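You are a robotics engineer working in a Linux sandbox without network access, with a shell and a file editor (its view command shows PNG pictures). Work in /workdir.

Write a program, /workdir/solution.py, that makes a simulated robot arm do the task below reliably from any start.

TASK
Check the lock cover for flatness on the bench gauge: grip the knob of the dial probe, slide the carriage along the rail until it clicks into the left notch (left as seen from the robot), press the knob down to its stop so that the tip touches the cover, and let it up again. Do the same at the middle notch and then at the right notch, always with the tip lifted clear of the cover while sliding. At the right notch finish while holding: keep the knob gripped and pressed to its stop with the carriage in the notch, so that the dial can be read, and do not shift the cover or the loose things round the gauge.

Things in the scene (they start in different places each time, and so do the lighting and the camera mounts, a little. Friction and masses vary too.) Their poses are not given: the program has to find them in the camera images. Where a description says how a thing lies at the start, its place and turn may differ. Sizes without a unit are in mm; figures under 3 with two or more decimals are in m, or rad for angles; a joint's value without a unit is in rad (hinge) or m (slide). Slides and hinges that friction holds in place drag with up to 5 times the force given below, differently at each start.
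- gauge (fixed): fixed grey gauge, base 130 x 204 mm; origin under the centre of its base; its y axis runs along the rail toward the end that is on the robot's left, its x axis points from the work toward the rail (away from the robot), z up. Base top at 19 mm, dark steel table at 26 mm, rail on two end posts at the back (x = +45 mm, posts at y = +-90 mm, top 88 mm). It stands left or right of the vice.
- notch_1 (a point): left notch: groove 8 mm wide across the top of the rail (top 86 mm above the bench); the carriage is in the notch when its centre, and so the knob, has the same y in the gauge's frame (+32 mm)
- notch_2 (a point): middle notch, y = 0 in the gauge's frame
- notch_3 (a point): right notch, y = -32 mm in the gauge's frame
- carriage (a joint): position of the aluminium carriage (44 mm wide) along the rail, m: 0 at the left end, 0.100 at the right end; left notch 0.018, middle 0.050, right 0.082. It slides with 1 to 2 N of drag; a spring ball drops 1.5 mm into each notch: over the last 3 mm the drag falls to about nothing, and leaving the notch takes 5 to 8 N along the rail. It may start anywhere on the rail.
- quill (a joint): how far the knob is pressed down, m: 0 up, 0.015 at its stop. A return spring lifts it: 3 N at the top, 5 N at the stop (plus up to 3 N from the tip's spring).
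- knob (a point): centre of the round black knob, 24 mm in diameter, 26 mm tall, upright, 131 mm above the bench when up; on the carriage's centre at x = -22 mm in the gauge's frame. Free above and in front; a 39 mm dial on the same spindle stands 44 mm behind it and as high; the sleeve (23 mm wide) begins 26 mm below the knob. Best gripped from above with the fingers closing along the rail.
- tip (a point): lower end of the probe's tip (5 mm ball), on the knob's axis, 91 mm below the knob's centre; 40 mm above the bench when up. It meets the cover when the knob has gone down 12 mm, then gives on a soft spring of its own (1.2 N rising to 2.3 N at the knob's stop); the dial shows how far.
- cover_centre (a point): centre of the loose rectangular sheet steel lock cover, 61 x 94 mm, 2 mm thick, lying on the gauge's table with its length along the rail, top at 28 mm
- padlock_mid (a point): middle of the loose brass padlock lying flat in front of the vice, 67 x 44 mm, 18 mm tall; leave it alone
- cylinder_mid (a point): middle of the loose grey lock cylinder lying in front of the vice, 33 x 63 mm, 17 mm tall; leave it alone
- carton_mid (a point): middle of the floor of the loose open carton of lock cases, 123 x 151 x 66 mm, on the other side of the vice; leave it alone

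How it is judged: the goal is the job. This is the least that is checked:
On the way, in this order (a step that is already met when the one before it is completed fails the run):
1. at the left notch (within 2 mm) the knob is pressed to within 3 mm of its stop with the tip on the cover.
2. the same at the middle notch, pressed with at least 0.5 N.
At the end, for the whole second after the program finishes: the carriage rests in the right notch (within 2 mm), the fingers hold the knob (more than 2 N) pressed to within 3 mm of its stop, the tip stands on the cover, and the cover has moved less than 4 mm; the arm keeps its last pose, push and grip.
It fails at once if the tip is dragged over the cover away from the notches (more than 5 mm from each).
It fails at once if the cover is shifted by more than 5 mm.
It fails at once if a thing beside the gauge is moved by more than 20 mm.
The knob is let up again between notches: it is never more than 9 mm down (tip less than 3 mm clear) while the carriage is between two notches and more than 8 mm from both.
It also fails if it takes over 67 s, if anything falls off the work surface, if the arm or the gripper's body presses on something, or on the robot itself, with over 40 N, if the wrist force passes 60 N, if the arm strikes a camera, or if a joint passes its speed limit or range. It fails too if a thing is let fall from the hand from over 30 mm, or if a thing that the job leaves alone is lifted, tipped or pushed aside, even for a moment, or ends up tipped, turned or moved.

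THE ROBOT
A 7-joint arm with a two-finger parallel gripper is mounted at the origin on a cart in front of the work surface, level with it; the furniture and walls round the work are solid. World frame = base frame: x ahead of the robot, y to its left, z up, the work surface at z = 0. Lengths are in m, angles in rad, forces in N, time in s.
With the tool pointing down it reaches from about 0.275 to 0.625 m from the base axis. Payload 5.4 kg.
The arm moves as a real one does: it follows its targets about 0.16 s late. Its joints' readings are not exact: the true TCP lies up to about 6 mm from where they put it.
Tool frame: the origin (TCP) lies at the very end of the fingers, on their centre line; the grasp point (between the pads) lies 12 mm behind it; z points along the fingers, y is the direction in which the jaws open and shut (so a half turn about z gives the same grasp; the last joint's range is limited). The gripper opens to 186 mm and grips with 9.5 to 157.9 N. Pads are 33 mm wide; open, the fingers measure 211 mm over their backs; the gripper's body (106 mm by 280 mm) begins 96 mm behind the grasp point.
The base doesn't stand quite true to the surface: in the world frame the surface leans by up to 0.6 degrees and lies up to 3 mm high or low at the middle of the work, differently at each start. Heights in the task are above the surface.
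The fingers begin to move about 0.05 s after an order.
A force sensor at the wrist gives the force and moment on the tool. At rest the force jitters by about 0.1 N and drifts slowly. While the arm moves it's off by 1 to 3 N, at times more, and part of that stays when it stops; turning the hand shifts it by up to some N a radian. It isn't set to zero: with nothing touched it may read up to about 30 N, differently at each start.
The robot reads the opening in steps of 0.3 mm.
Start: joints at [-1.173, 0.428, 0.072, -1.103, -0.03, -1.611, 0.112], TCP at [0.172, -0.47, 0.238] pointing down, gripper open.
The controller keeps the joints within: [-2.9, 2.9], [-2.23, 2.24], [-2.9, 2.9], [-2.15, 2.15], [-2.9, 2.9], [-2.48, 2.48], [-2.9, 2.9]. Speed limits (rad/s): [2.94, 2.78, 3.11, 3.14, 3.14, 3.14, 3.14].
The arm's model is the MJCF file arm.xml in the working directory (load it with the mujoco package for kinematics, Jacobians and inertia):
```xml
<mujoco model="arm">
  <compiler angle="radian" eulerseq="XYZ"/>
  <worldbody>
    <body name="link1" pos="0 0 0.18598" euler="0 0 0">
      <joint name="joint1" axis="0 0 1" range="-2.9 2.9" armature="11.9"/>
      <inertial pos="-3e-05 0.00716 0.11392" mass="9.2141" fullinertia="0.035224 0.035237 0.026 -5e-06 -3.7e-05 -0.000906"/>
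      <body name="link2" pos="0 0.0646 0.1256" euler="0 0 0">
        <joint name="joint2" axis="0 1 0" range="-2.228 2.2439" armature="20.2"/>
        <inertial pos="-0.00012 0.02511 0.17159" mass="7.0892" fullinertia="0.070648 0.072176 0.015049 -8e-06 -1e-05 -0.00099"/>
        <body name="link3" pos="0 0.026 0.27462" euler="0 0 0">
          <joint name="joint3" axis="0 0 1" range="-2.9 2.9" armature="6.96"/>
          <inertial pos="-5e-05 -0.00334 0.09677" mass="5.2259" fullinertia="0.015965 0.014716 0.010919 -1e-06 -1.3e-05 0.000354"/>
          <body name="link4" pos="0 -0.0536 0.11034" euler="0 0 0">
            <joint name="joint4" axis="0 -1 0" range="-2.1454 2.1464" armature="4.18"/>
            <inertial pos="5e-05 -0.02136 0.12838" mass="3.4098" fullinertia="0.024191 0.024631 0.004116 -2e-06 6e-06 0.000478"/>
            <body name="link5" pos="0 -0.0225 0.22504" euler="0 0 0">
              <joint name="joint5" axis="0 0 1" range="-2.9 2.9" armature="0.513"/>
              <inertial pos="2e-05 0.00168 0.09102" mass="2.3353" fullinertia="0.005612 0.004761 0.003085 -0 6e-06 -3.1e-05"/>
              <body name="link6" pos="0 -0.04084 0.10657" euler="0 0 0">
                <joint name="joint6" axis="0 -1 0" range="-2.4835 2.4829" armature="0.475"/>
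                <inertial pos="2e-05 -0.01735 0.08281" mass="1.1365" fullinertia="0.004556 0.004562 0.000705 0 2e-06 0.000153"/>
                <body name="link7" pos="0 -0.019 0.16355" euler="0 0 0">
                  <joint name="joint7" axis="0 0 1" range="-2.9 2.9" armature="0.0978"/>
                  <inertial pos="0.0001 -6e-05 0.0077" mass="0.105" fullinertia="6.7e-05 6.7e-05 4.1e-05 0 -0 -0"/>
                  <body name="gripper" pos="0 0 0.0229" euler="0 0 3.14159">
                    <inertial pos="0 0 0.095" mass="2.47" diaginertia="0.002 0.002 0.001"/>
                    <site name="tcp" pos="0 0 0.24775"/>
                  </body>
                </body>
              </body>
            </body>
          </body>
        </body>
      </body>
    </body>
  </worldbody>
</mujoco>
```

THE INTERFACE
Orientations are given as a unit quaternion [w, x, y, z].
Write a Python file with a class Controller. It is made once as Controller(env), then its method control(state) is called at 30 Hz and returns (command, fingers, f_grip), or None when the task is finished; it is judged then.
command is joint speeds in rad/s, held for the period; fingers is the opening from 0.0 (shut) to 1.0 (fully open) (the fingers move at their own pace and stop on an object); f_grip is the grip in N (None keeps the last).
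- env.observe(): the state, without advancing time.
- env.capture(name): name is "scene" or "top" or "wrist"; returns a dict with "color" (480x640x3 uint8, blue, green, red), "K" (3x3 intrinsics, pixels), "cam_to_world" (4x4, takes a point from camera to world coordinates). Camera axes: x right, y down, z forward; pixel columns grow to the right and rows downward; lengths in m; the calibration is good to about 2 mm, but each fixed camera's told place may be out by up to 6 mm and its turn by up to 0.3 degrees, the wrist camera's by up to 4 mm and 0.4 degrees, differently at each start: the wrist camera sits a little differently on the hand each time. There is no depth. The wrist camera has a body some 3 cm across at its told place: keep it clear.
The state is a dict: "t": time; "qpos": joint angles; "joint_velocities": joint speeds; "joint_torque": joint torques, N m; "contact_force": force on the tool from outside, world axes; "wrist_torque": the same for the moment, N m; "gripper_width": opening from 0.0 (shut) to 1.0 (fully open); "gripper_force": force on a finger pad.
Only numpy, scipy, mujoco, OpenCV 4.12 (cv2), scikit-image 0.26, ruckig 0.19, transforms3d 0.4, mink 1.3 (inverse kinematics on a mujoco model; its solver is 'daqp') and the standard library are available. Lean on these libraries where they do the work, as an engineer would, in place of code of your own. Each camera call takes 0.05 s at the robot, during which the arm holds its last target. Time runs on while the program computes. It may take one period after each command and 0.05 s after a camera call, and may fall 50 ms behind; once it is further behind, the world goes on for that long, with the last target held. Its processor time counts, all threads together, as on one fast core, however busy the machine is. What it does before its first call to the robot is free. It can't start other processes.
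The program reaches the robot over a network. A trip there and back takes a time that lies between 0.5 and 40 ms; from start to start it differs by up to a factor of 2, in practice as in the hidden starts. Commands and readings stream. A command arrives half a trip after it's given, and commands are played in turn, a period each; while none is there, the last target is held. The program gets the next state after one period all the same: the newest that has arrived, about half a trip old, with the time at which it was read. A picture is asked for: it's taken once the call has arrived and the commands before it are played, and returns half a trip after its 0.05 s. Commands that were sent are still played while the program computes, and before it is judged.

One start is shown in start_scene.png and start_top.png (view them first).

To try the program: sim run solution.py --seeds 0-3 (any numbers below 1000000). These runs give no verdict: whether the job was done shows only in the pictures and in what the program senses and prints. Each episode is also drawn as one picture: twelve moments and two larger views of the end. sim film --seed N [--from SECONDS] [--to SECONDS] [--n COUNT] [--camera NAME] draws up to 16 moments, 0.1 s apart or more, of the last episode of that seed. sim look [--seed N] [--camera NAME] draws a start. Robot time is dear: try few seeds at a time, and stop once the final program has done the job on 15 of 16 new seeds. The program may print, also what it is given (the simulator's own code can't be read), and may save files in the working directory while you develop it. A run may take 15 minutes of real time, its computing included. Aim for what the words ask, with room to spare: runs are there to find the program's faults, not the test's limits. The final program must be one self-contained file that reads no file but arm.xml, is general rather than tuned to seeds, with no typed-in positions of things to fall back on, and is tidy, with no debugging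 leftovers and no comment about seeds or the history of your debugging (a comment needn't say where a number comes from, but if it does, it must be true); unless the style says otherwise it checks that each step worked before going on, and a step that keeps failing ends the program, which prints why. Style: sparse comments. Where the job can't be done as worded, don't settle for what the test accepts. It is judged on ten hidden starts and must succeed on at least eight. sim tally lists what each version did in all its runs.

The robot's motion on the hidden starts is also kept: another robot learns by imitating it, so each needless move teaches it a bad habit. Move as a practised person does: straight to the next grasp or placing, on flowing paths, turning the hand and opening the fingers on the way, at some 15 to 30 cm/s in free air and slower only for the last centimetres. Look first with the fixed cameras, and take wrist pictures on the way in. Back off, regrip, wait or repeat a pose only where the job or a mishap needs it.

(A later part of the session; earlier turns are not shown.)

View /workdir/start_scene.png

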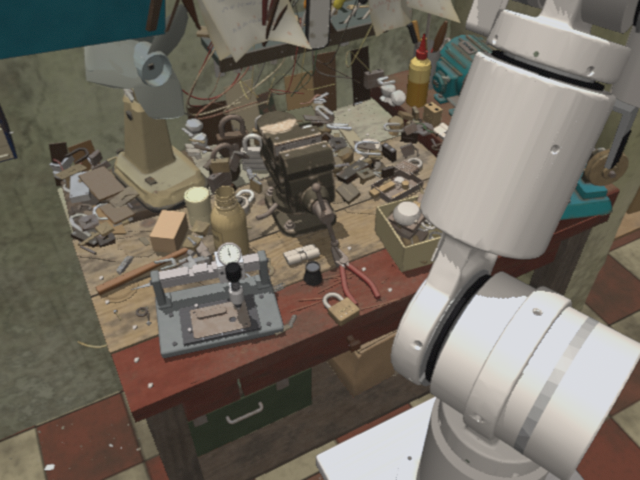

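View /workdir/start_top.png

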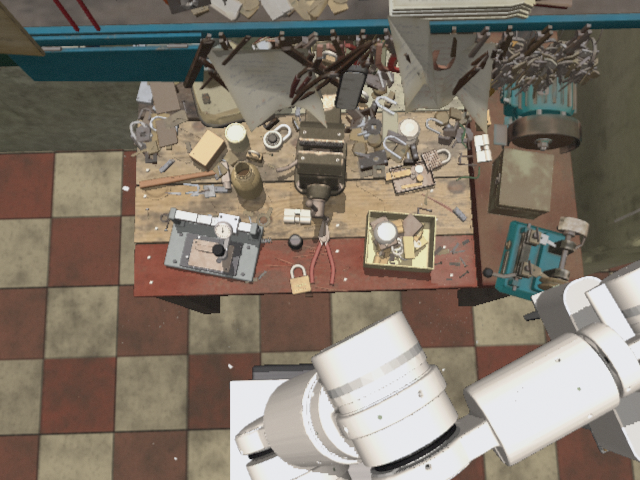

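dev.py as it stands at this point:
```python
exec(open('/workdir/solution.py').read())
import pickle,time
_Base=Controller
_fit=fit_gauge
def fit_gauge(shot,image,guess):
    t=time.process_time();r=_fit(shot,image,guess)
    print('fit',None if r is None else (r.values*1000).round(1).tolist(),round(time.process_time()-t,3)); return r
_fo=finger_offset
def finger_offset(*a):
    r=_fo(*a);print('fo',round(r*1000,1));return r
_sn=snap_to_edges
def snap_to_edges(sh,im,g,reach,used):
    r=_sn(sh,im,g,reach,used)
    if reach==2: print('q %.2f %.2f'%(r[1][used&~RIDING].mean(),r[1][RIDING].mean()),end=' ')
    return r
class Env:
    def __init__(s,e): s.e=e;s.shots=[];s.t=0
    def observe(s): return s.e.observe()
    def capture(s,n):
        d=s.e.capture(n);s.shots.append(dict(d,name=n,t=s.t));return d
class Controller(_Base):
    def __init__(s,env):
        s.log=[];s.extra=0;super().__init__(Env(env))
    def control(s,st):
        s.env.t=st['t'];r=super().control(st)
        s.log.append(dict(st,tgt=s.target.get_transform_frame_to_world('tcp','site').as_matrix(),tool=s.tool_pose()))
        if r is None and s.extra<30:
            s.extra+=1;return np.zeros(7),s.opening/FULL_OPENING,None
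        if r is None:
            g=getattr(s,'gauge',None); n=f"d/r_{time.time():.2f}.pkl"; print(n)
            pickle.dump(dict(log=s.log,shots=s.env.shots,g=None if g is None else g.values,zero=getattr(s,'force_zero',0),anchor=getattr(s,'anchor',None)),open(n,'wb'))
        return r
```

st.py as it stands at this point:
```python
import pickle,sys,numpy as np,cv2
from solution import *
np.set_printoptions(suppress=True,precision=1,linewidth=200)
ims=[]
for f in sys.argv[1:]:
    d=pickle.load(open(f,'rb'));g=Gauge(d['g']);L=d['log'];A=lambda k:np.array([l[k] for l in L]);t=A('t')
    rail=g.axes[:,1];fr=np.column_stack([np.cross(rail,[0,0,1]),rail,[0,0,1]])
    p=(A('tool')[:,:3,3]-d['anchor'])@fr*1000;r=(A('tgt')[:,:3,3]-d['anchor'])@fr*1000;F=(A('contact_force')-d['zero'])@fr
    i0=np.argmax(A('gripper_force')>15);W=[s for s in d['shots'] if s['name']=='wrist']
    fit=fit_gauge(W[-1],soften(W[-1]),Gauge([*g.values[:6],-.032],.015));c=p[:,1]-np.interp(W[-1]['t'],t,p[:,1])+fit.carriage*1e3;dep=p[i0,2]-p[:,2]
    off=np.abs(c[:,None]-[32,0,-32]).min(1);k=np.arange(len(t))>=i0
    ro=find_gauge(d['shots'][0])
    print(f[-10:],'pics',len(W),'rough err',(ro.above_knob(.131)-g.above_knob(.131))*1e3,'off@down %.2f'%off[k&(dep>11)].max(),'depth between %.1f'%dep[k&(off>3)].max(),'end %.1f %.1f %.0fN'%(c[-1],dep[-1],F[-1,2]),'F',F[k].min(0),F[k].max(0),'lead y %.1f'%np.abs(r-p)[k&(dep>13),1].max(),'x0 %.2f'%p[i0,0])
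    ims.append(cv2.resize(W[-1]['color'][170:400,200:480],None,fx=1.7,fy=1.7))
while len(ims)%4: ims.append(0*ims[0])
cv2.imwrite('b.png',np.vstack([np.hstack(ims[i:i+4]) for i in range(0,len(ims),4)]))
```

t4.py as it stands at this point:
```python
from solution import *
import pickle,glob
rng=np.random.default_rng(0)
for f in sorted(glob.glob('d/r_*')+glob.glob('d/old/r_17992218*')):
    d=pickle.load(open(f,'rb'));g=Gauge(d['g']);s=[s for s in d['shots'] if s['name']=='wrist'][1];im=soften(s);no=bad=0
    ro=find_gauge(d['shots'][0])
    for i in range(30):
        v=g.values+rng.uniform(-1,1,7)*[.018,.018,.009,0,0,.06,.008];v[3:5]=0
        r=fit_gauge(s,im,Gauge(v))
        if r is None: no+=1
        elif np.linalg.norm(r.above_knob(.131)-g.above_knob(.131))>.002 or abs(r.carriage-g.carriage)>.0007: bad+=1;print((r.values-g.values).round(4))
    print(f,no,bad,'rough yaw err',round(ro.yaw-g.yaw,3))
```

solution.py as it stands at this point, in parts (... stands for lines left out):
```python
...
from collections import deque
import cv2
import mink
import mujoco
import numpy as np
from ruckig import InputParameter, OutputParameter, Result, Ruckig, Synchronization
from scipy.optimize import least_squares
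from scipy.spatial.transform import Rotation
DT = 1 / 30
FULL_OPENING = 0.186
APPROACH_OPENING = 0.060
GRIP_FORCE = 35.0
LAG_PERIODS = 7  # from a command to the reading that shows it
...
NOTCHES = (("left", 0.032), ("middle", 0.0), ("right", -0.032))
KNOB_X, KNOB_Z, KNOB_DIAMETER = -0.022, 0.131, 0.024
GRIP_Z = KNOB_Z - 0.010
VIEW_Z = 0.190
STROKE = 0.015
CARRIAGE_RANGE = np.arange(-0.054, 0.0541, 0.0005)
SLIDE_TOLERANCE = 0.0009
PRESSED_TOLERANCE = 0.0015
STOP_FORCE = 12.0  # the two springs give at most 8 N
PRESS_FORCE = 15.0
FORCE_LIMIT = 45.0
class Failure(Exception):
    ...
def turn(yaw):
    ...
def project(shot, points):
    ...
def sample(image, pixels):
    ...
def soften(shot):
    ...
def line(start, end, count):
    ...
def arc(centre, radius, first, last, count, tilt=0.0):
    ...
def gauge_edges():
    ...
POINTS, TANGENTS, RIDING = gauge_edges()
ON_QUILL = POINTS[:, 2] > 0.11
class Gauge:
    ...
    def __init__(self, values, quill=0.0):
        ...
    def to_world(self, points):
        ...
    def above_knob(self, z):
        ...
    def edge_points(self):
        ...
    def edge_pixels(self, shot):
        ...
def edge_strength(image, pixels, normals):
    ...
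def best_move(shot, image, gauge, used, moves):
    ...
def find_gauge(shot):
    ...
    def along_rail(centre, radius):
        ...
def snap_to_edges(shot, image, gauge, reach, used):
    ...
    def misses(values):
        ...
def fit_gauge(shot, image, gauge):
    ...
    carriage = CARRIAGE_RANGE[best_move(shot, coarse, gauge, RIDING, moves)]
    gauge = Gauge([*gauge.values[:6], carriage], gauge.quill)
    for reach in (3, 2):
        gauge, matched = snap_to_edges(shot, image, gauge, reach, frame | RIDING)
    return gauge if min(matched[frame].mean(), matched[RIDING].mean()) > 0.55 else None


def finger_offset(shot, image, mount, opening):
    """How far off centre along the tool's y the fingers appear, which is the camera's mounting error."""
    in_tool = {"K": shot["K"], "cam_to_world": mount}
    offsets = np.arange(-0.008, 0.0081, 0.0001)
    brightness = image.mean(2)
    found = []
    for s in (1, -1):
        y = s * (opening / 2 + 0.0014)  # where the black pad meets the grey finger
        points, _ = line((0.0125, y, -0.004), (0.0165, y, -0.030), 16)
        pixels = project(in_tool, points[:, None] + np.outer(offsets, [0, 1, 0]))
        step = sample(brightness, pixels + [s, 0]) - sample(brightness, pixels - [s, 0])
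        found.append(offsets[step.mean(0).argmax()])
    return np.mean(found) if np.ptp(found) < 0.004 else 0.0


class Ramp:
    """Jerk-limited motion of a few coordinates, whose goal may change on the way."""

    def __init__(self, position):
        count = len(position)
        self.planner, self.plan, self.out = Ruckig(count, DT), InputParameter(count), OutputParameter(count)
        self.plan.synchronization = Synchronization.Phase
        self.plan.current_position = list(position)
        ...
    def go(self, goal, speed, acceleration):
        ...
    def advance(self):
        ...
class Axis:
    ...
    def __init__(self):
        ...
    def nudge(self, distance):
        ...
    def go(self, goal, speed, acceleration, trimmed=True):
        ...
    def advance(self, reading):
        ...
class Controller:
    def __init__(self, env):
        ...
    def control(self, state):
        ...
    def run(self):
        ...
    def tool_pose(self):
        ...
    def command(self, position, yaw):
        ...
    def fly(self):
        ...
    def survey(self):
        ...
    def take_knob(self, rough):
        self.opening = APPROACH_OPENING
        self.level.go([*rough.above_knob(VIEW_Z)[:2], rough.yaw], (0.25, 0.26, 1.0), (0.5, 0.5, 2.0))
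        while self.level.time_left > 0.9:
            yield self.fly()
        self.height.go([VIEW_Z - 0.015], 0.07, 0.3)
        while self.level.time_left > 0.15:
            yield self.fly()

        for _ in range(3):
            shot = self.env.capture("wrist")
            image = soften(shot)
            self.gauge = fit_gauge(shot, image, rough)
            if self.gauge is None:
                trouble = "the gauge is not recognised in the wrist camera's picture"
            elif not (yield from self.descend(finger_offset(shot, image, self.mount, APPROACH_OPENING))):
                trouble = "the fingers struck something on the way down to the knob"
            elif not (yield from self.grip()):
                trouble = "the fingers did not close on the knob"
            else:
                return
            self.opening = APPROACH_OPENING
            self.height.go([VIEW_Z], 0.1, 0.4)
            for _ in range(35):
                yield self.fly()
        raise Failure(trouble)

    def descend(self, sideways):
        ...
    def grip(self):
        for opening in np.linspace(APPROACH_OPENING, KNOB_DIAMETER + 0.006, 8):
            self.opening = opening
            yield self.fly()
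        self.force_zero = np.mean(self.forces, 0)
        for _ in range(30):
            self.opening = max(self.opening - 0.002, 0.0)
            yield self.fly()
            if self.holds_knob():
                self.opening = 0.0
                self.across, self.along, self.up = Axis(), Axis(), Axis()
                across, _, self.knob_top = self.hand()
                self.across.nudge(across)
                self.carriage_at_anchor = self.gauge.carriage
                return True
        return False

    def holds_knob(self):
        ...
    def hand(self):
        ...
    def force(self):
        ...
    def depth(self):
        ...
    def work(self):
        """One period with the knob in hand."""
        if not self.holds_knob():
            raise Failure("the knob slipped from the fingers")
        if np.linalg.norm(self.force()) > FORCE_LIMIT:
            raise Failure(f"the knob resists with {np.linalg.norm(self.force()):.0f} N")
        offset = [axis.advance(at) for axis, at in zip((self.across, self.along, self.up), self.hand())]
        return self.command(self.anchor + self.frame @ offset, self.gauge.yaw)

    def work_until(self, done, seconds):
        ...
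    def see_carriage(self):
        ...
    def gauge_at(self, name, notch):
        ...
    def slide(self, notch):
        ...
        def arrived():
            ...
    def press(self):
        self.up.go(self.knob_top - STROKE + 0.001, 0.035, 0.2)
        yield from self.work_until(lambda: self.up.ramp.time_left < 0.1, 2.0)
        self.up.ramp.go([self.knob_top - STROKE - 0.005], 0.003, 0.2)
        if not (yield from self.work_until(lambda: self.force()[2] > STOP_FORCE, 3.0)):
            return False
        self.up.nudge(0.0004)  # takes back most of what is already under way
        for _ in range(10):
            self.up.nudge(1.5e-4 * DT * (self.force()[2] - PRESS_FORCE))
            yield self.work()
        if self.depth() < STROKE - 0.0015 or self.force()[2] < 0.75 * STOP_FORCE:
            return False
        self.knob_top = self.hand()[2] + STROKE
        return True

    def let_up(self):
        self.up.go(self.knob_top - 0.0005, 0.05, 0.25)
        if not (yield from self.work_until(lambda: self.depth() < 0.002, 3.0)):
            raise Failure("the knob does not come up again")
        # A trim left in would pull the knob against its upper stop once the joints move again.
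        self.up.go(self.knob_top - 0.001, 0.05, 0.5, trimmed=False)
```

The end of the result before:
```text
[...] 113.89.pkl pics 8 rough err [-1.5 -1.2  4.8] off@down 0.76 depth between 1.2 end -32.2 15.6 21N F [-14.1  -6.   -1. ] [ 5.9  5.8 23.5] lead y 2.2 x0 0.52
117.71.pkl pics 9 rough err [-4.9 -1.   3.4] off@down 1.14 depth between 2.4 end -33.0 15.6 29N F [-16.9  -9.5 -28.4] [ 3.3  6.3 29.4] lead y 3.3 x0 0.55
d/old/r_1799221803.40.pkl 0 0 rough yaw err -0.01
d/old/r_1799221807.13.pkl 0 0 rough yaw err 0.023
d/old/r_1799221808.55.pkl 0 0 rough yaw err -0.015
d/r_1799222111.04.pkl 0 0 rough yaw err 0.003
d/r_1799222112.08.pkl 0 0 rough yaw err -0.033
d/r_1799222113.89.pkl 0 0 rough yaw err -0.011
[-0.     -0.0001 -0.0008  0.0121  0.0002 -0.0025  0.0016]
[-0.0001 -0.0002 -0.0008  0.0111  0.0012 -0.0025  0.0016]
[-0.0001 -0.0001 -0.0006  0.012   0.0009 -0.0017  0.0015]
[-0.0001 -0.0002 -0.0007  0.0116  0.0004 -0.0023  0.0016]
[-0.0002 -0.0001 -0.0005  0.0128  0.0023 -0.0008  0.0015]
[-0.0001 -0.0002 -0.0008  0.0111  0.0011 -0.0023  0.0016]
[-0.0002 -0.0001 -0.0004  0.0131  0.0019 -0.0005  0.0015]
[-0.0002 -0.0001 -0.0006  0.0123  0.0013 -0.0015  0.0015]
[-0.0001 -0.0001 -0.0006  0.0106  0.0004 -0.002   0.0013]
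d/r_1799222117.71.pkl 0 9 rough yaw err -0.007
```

```bash
cd /workdir; python pl.py d/r_*117.71.pkl d/r_*112.08.pkl; cat > ov.py <<'E'
from solution import *
import pickle,sys
d=pickle.load(open(sys.argv[1],'rb'));g=Gauge(d['g']);W=[s for s in d['shots'] if s['name']=='wrist'];out=[]
for s in W[1:3]:
    r=fit_gauge(s,soften(s),g);im=cv2.resize(s['color'],None,fx=4,fy=4,interpolation=cv2.INTER_CUBIC)
    for u in project(s,r.edge_points()): cv2.circle(im,tuple(((u+.5)*4-.5).round().astype(int)),2,(0,0,255),-1)
    out.append(im[350:1400,700:2500])
cv2.imwrite('b.png',np.vstack(out))
E
python ov.py d/r_*117.71.pkl
```

View /workdir/a.png

View /workdir/b.png

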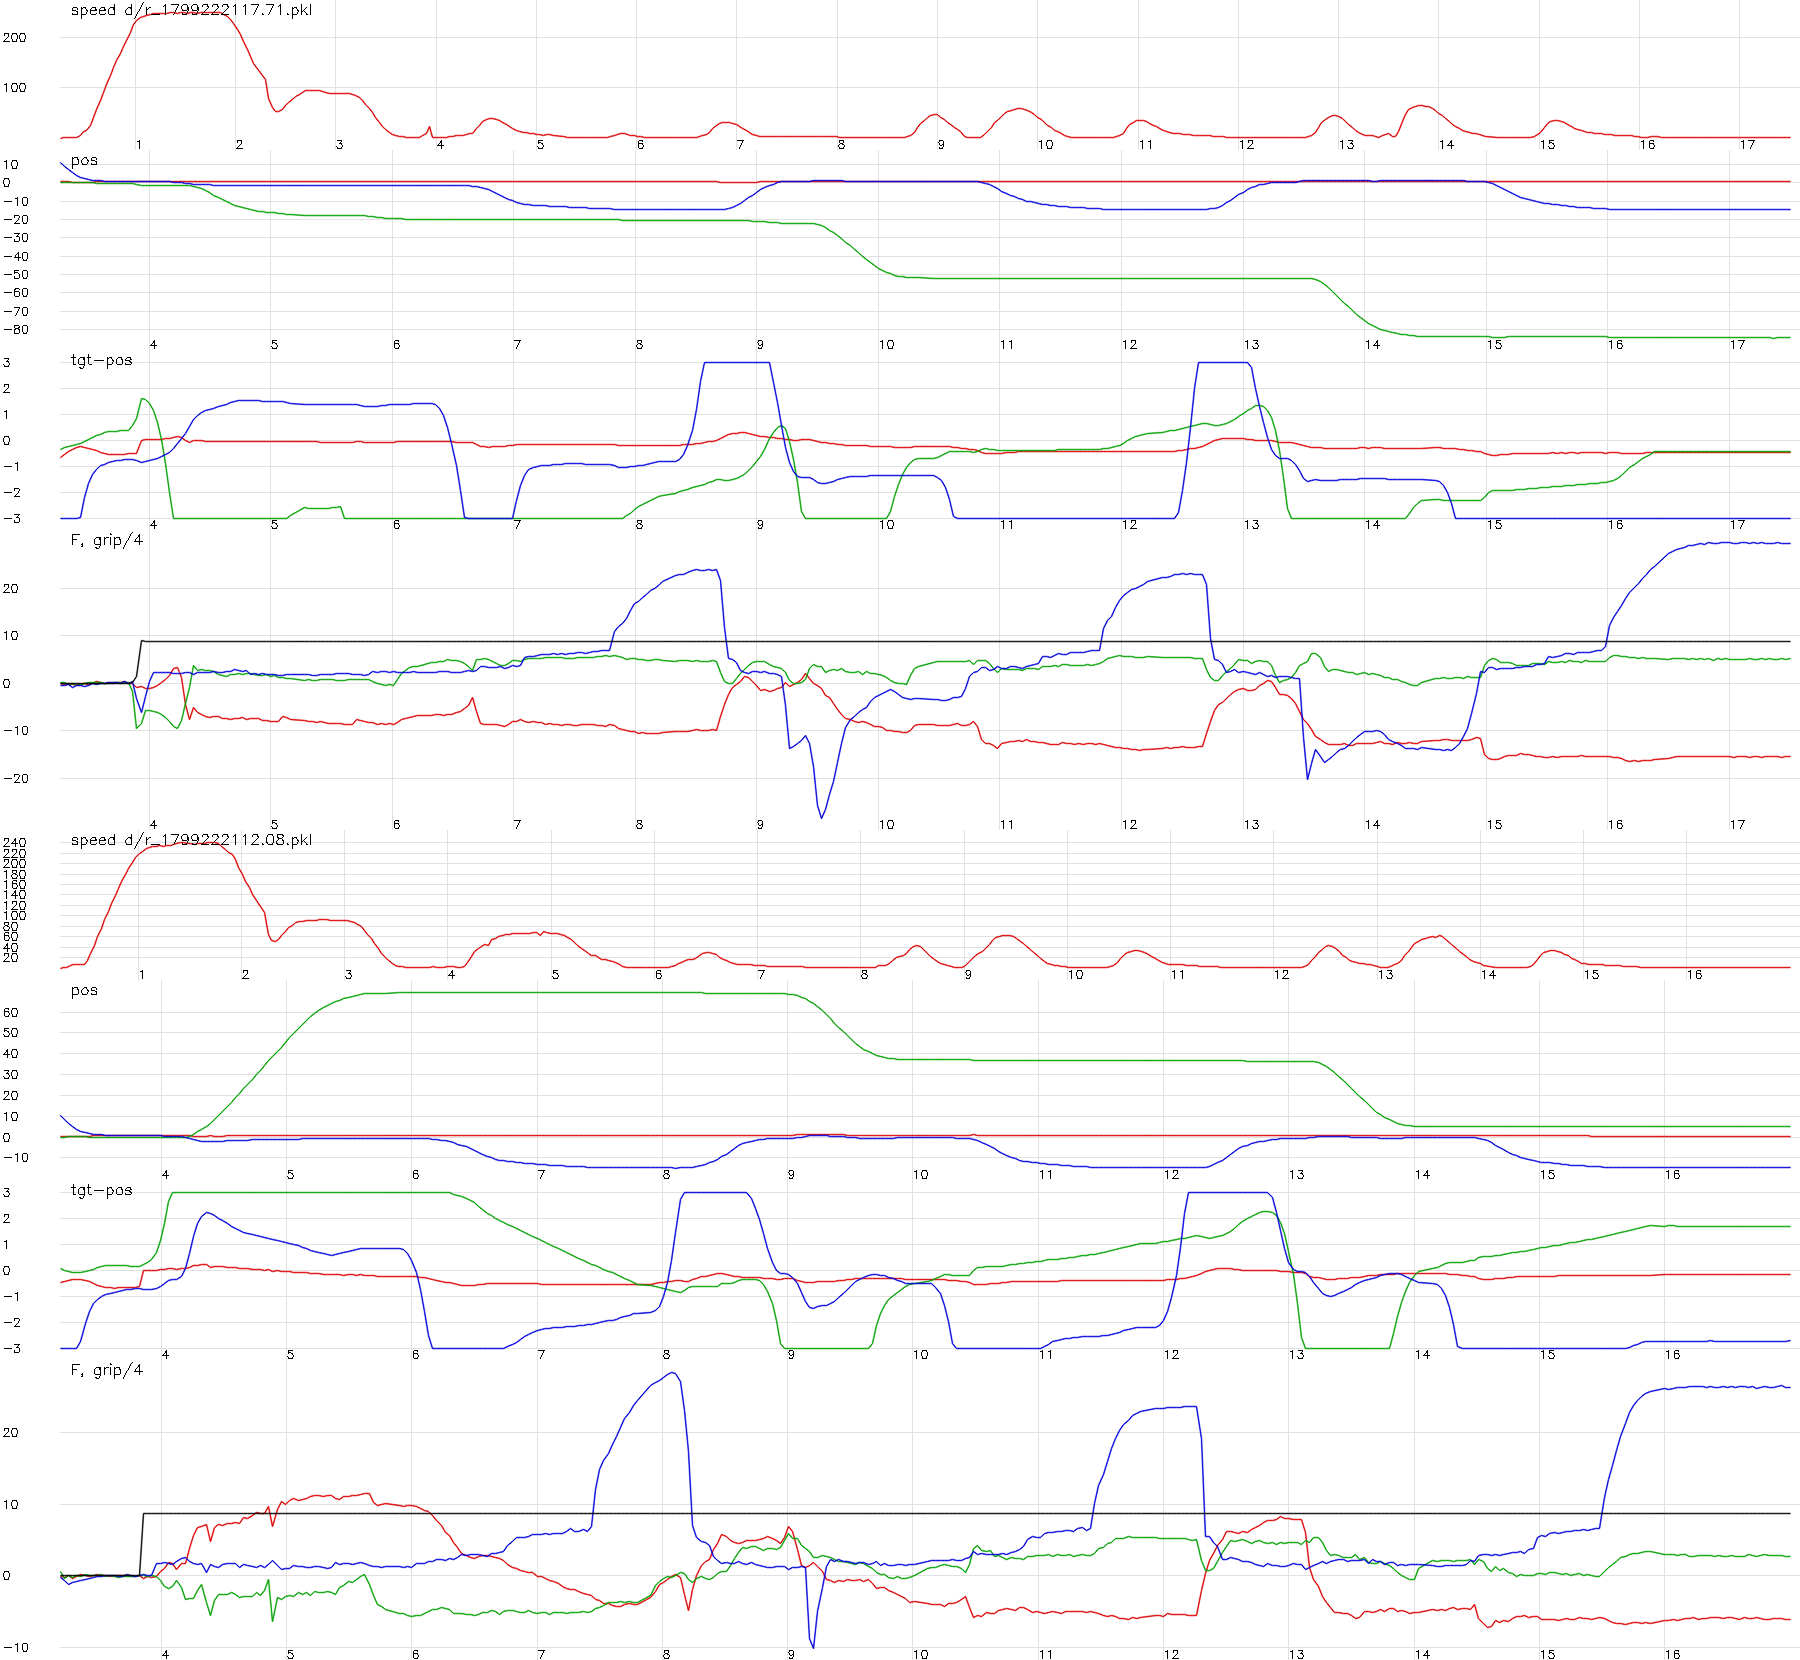

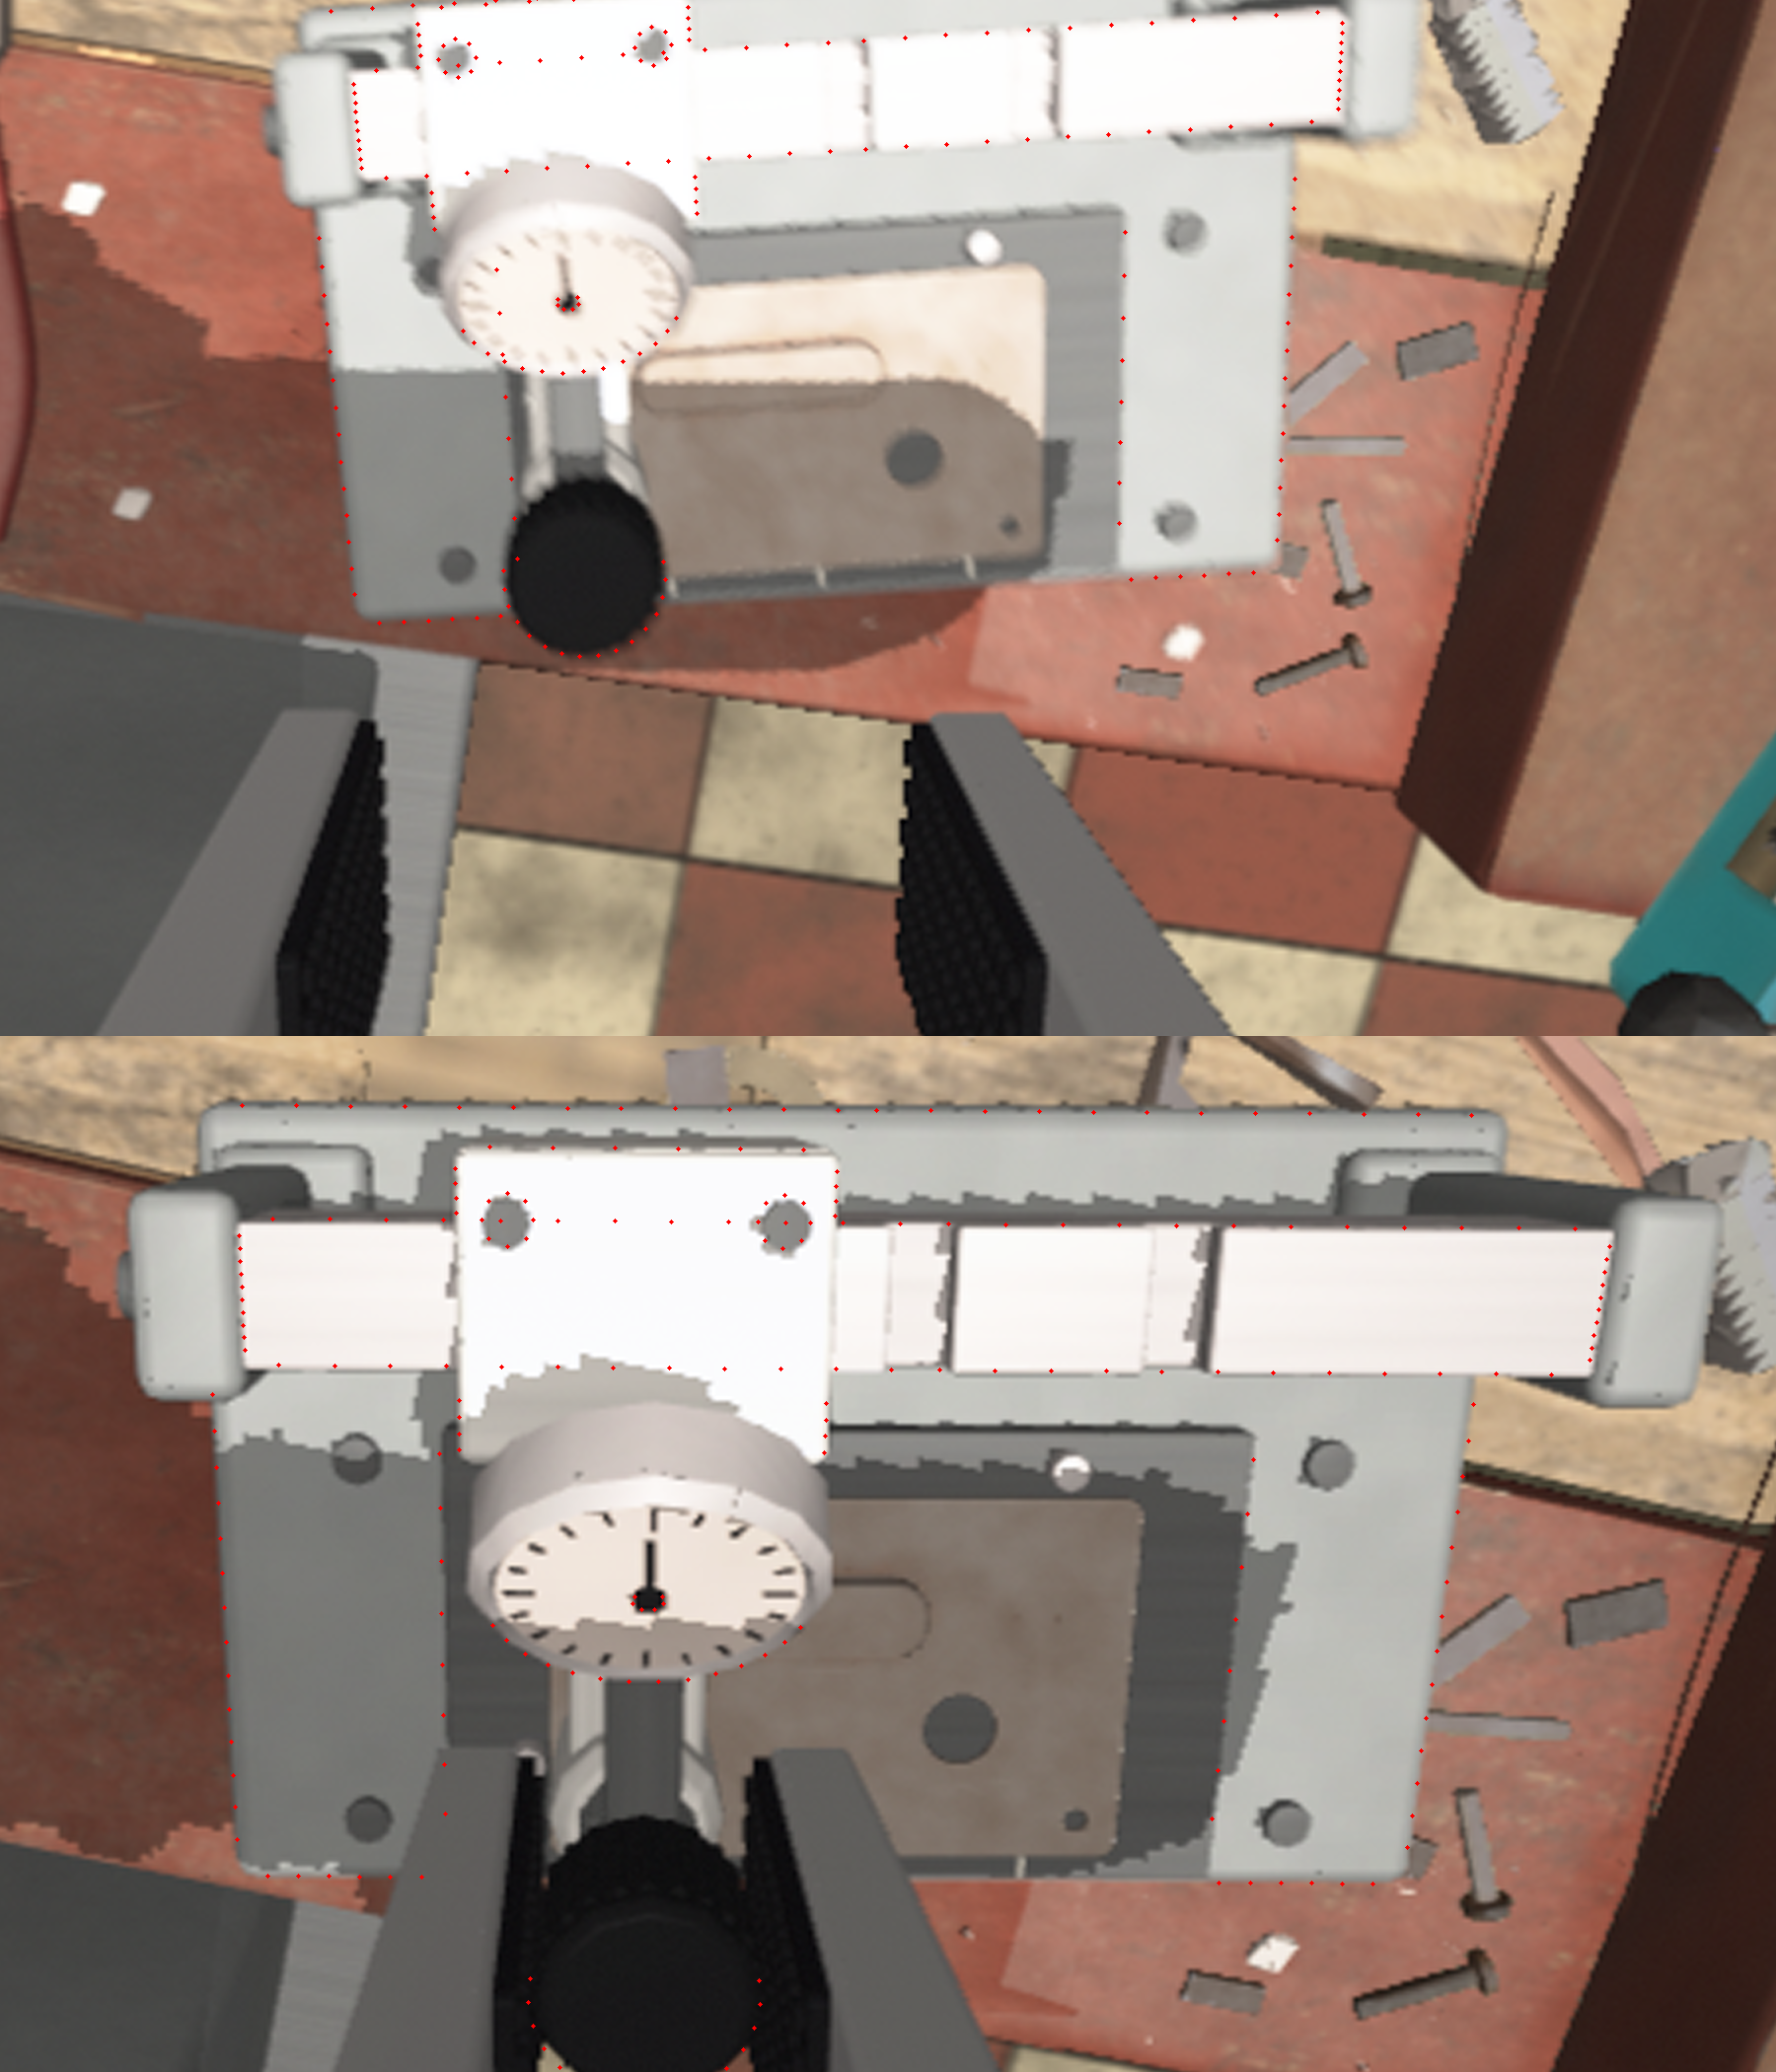

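```bash
cd /workdir; python - <<'E'
s=open('solution.py').read()
def rep(a,b):
    global s
    assert s.count(a)==1,a
    s=s.replace(a,b)
a=s.index('def finger_offset');b=s.index('class Ramp')
s=s[:a]+'''def finger_offset(shot, image, mount, opening):
    """How far off centre along the tool's y the fingers appear, which is the camera's mounting error."""
    in_tool = {"K": shot["K"], "cam_to_world": mount}
    offsets = np.arange(-0.008, 0.0081, 0.0001)
    brightness = image.mean(2)
    contrasts = []
    for s in (1, -1):
        y = s * (opening / 2 + 0.0014)  # where the black pad meets the grey finger
        points, _ = line((0.0125, y, -0.004), (0.0165, y, -0.030), 16)
        pixels = project(in_tool, points[:, None] + np.outer(offsets, [0, 1, 0]))
        finger, pad = sample(brightness, pixels + [s, 0]), sample(brightness, pixels - [s, 0])
        contrasts.append(((finger - pad) / (pad + 1)).mean(0))
    pairs = np.minimum.outer(*contrasts) + 0.5 * np.add.outer(*contrasts)
    pairs[abs(np.subtract.outer(offsets, offsets)) > 0.003] = -np.inf
    return offsets[list(np.unravel_index(pairs.argmax(), pairs.shape))].mean()


'''+s[b:]
rep('''                across, _, self.knob_top = self.hand()
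                self.across.nudge(across)
''','''                self.knob_top = self.hand()[2]
''')
rep('''        if np.linalg.norm(self.force()) > FORCE_LIMIT:
            raise Failure(f"the knob resists with {np.linalg.norm(self.force()):.0f} N")
''','''        force = self.force()
        if np.linalg.norm(force) > FORCE_LIMIT:
            raise Failure(f"the knob resists with {np.linalg.norm(force):.0f} N")
        if force[2] < STOP_FORCE:  # give way across the rail, and when pulling at the upper stop
            self.across.trim += 1.2e-4 * DT * (force[0] - np.clip(force[0], -3, 3))
            self.up.trim += 3e-4 * DT * min(force[2] + 3, 0)
''')
rep("1.5e-4 * DT * (self.force()","2.5e-4 * DT * (self.force()")
rep("self.level.time_left > 0.15","self.level.time_left > 0.08")
a=s.index('    def let_up')
s=s[:a]+'''    def let_up(self):
        self.up.go(self.knob_top - 0.002, 0.05, 0.25, trimmed=False)
        yield from self.work_until(lambda: self.up.ramp.time_left < 0.1, 2.0)
        self.up.ramp.go([self.knob_top + 0.006], 0.008, 0.25)
        if not (yield from self.work_until(lambda: self.depth() < 0.002, 2.0)):
            raise Failure("the knob does not come up again")
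        self.up.go(self.knob_top - 0.0015, 0.05, 0.5, trimmed=False)
'''
open('solution.py','w').write(s)
E
cat > t5.py <<'E'
from solution import *
import pickle,glob
mount=np.array([[-0.0002,-0.9599,-0.2802,0.0904],[1,-.0002,-.0002,-.008],[.0001,-.2802,.9599,-.2085],[0,0,0,1]])
for f in sorted(glob.glob('d/r_*')+glob.glob('d/old/r_17992218*')):
    d=pickle.load(open(f,'rb'));W=[s for s in d['shots'] if s['name']=='wrist']
    print(f,[round(1e3*finger_offset(s,soften(s),mount,o),2) for s,o in ((W[1],.06),(W[2],.024))])
E
python t5.py; mv d/r_* d/old; sim run dev.py --seeds 116,111,134; python st.py d/r_*; python pl.py d/r_*
```

View /workdir/a.png

```text
d/old/r_1799221803.40.pkl [np.float64(-0.0), np.float64(0.1)]
d/old/r_1799221807.13.pkl [np.float64(-1.6), np.float64(-1.5)]
d/old/r_1799221808.55.pkl [np.float64(-1.25), np.float64(-1.3)]
d/r_1799222111.04.pkl [np.float64(0.9), np.float64(0.95)]
d/r_1799222112.08.pkl [np.float64(0.4), np.float64(0.3)]
d/r_1799222113.89.pkl [np.float64(0.2), np.float64(0.1)]
d/r_1799222117.71.pkl [np.float64(-2.2), np.float64(-2.15)]
seed 116: ran (18.38 s, 0.07 s of it while the program computed)
  peaks (forces smoothed over 0.04 s; joint_speed as a share of its limit): {'wrist_N': 25.92, 'joint_speed': 0.2}
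  printed:
    q 0.90 0.89 fit [440.3, -236.9, -3.1, 2.3, -28.3, 217.1, 49.3] 0.056
    fo -2.2
    q 0.87 0.88 fit [439.9, -237.0, -1.5, 2.9, -31.5, 214.6, 31.8] 0.04
    q 0.87 0.80 fit [439.7, -237.0, -1.4, 3.7, -30.0, 215.6, 31.5] 0.036
    q 0.94 0.85 fit [439.7, -236.9, -1.5, 2.9, -28.9, 216.3, -0.1] 0.036
    q 0.97 0.84 fit [439.6, -236.9, -1.3, 1.9, -29.2, 215.6, -0.4] 0.036
    q 0.88 0.85 fit [439.9, -236.7, -1.5, 3.2, -30.6, 215.8, -32.1] 0.04
    q 0.90 0.84 fit [439.8, -236.7, -1.3, 1.3, -30.3, 214.5, -32.8] 0.04
    Done: holding the knob at its stop in the right notch
    d/r_1799222235.28.pkl
seed 111: ran (18.49 s, 0.07 s of it while the program computed)
  peaks (forces smoothed over 0.04 s; joint_speed as a share of its limit): {'wrist_N': 26.87, 'joint_speed': 0.18}
  printed:
    q 0.90 0.89 fit [462.7, -250.5, -0.3, -0.5, -20.4, 191.2, -37.5] 0.06
    fo 0.4
    q 0.88 0.88 fit [463.5, -251.1, 0.6, -0.9, -24.4, 189.8, 32.3] 0.042
    q 0.87 0.72 fit [463.6, -251.1, 0.8, -0.7, -24.8, 190.3, 32.8] 0.04
    q 0.87 0.80 fit [463.2, -251.0, 0.6, -1.8, -22.5, 189.9, -0.0] 0.036
    q 0.91 0.82 fit [463.3, -251.0, 0.8, -1.0, -24.7, 190.8, -0.2] 0.044
    q 0.84 0.77 fit [463.0, -250.9, 0.9, -2.3, -22.4, 190.2, -32.3] 0.036
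    q 0.83 0.81 fit [463.2, -250.9, 1.0, -2.1, -25.6, 190.7, -32.3] 0.048
    Done: holding the knob at its stop in the right notch
    d/r_1799222234.12.pkl
seed 134: ran (19.15 s, 0.07 s of it while the program computed)
  peaks (forces smoothed over 0.04 s; joint_speed as a share of its limit): {'wrist_N': 23.3, 'joint_speed': 0.22}
  printed:
    q 0.91 0.86 fit [470.8, -243.1, -10.2, 6.8, -13.1, -1.5, 41.6] 0.05
    fo -3.1
    q 0.87 0.86 fit [470.9, -243.1, -8.4, 7.4, -17.7, -2.8, 32.1] 0.038
    q 0.87 0.82 fit [470.8, -243.1, -8.2, 8.2, -17.4, -2.2, 32.4] 0.044
    q 0.90 0.88 fit [470.9, -242.9, -8.5, 8.7, -17.7, -1.3, -0.4] 0.036
    q 0.96 0.82 fit [471.2, -242.9, -8.2, 7.9, -19.7, -1.7, -0.3] 0.04
    q 0.86 0.85 fit [471.7, -242.7, -8.7, 8.5, -24.5, -2.4, -32.3] 0.036
    q 0.87 0.81 fit [471.7, -242.7, -8.4, 6.6, -23.9, -2.6, -32.5] 0.04
    Done: holding the knob at its stop in the right notch
    d/r_1799222238.78.pkl
seed 111 drawn, picture: /workdir/pics/film_18_111.png
seed 116 drawn, picture: /workdir/pics/film_18_116.png
seed 134 drawn, picture: /workdir/pics/film_18_134.png
3 run
234.12.pkl pics 8 rough err [ 0.3 -6.1  0.7] off@down 0.41 depth between 2.8 end -32.2 15.3 23N F [-11.9  -7.4 -23.2] [13.   5.5 26.4] lead y 2.3 x0 0.67
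235.28.pkl pics 8 rough err [-4.2 -0.6  3.7] off@down 1.09 depth between 2.6 end -32.7 15.4 26N F [-7.8 -1.8  0. ] [10.   5.6 25.7] lead y 2.1 x0 0.47
238.78.pkl pics 8 rough err [ -4.1 -13.7  10.2] off@down 0.50 depth between 2.5 end -32.5 15.7 23N F [ -8.1  -4.8 -14.5] [10.   5.1 22.9] lead y 1.4 x0 0.61
```

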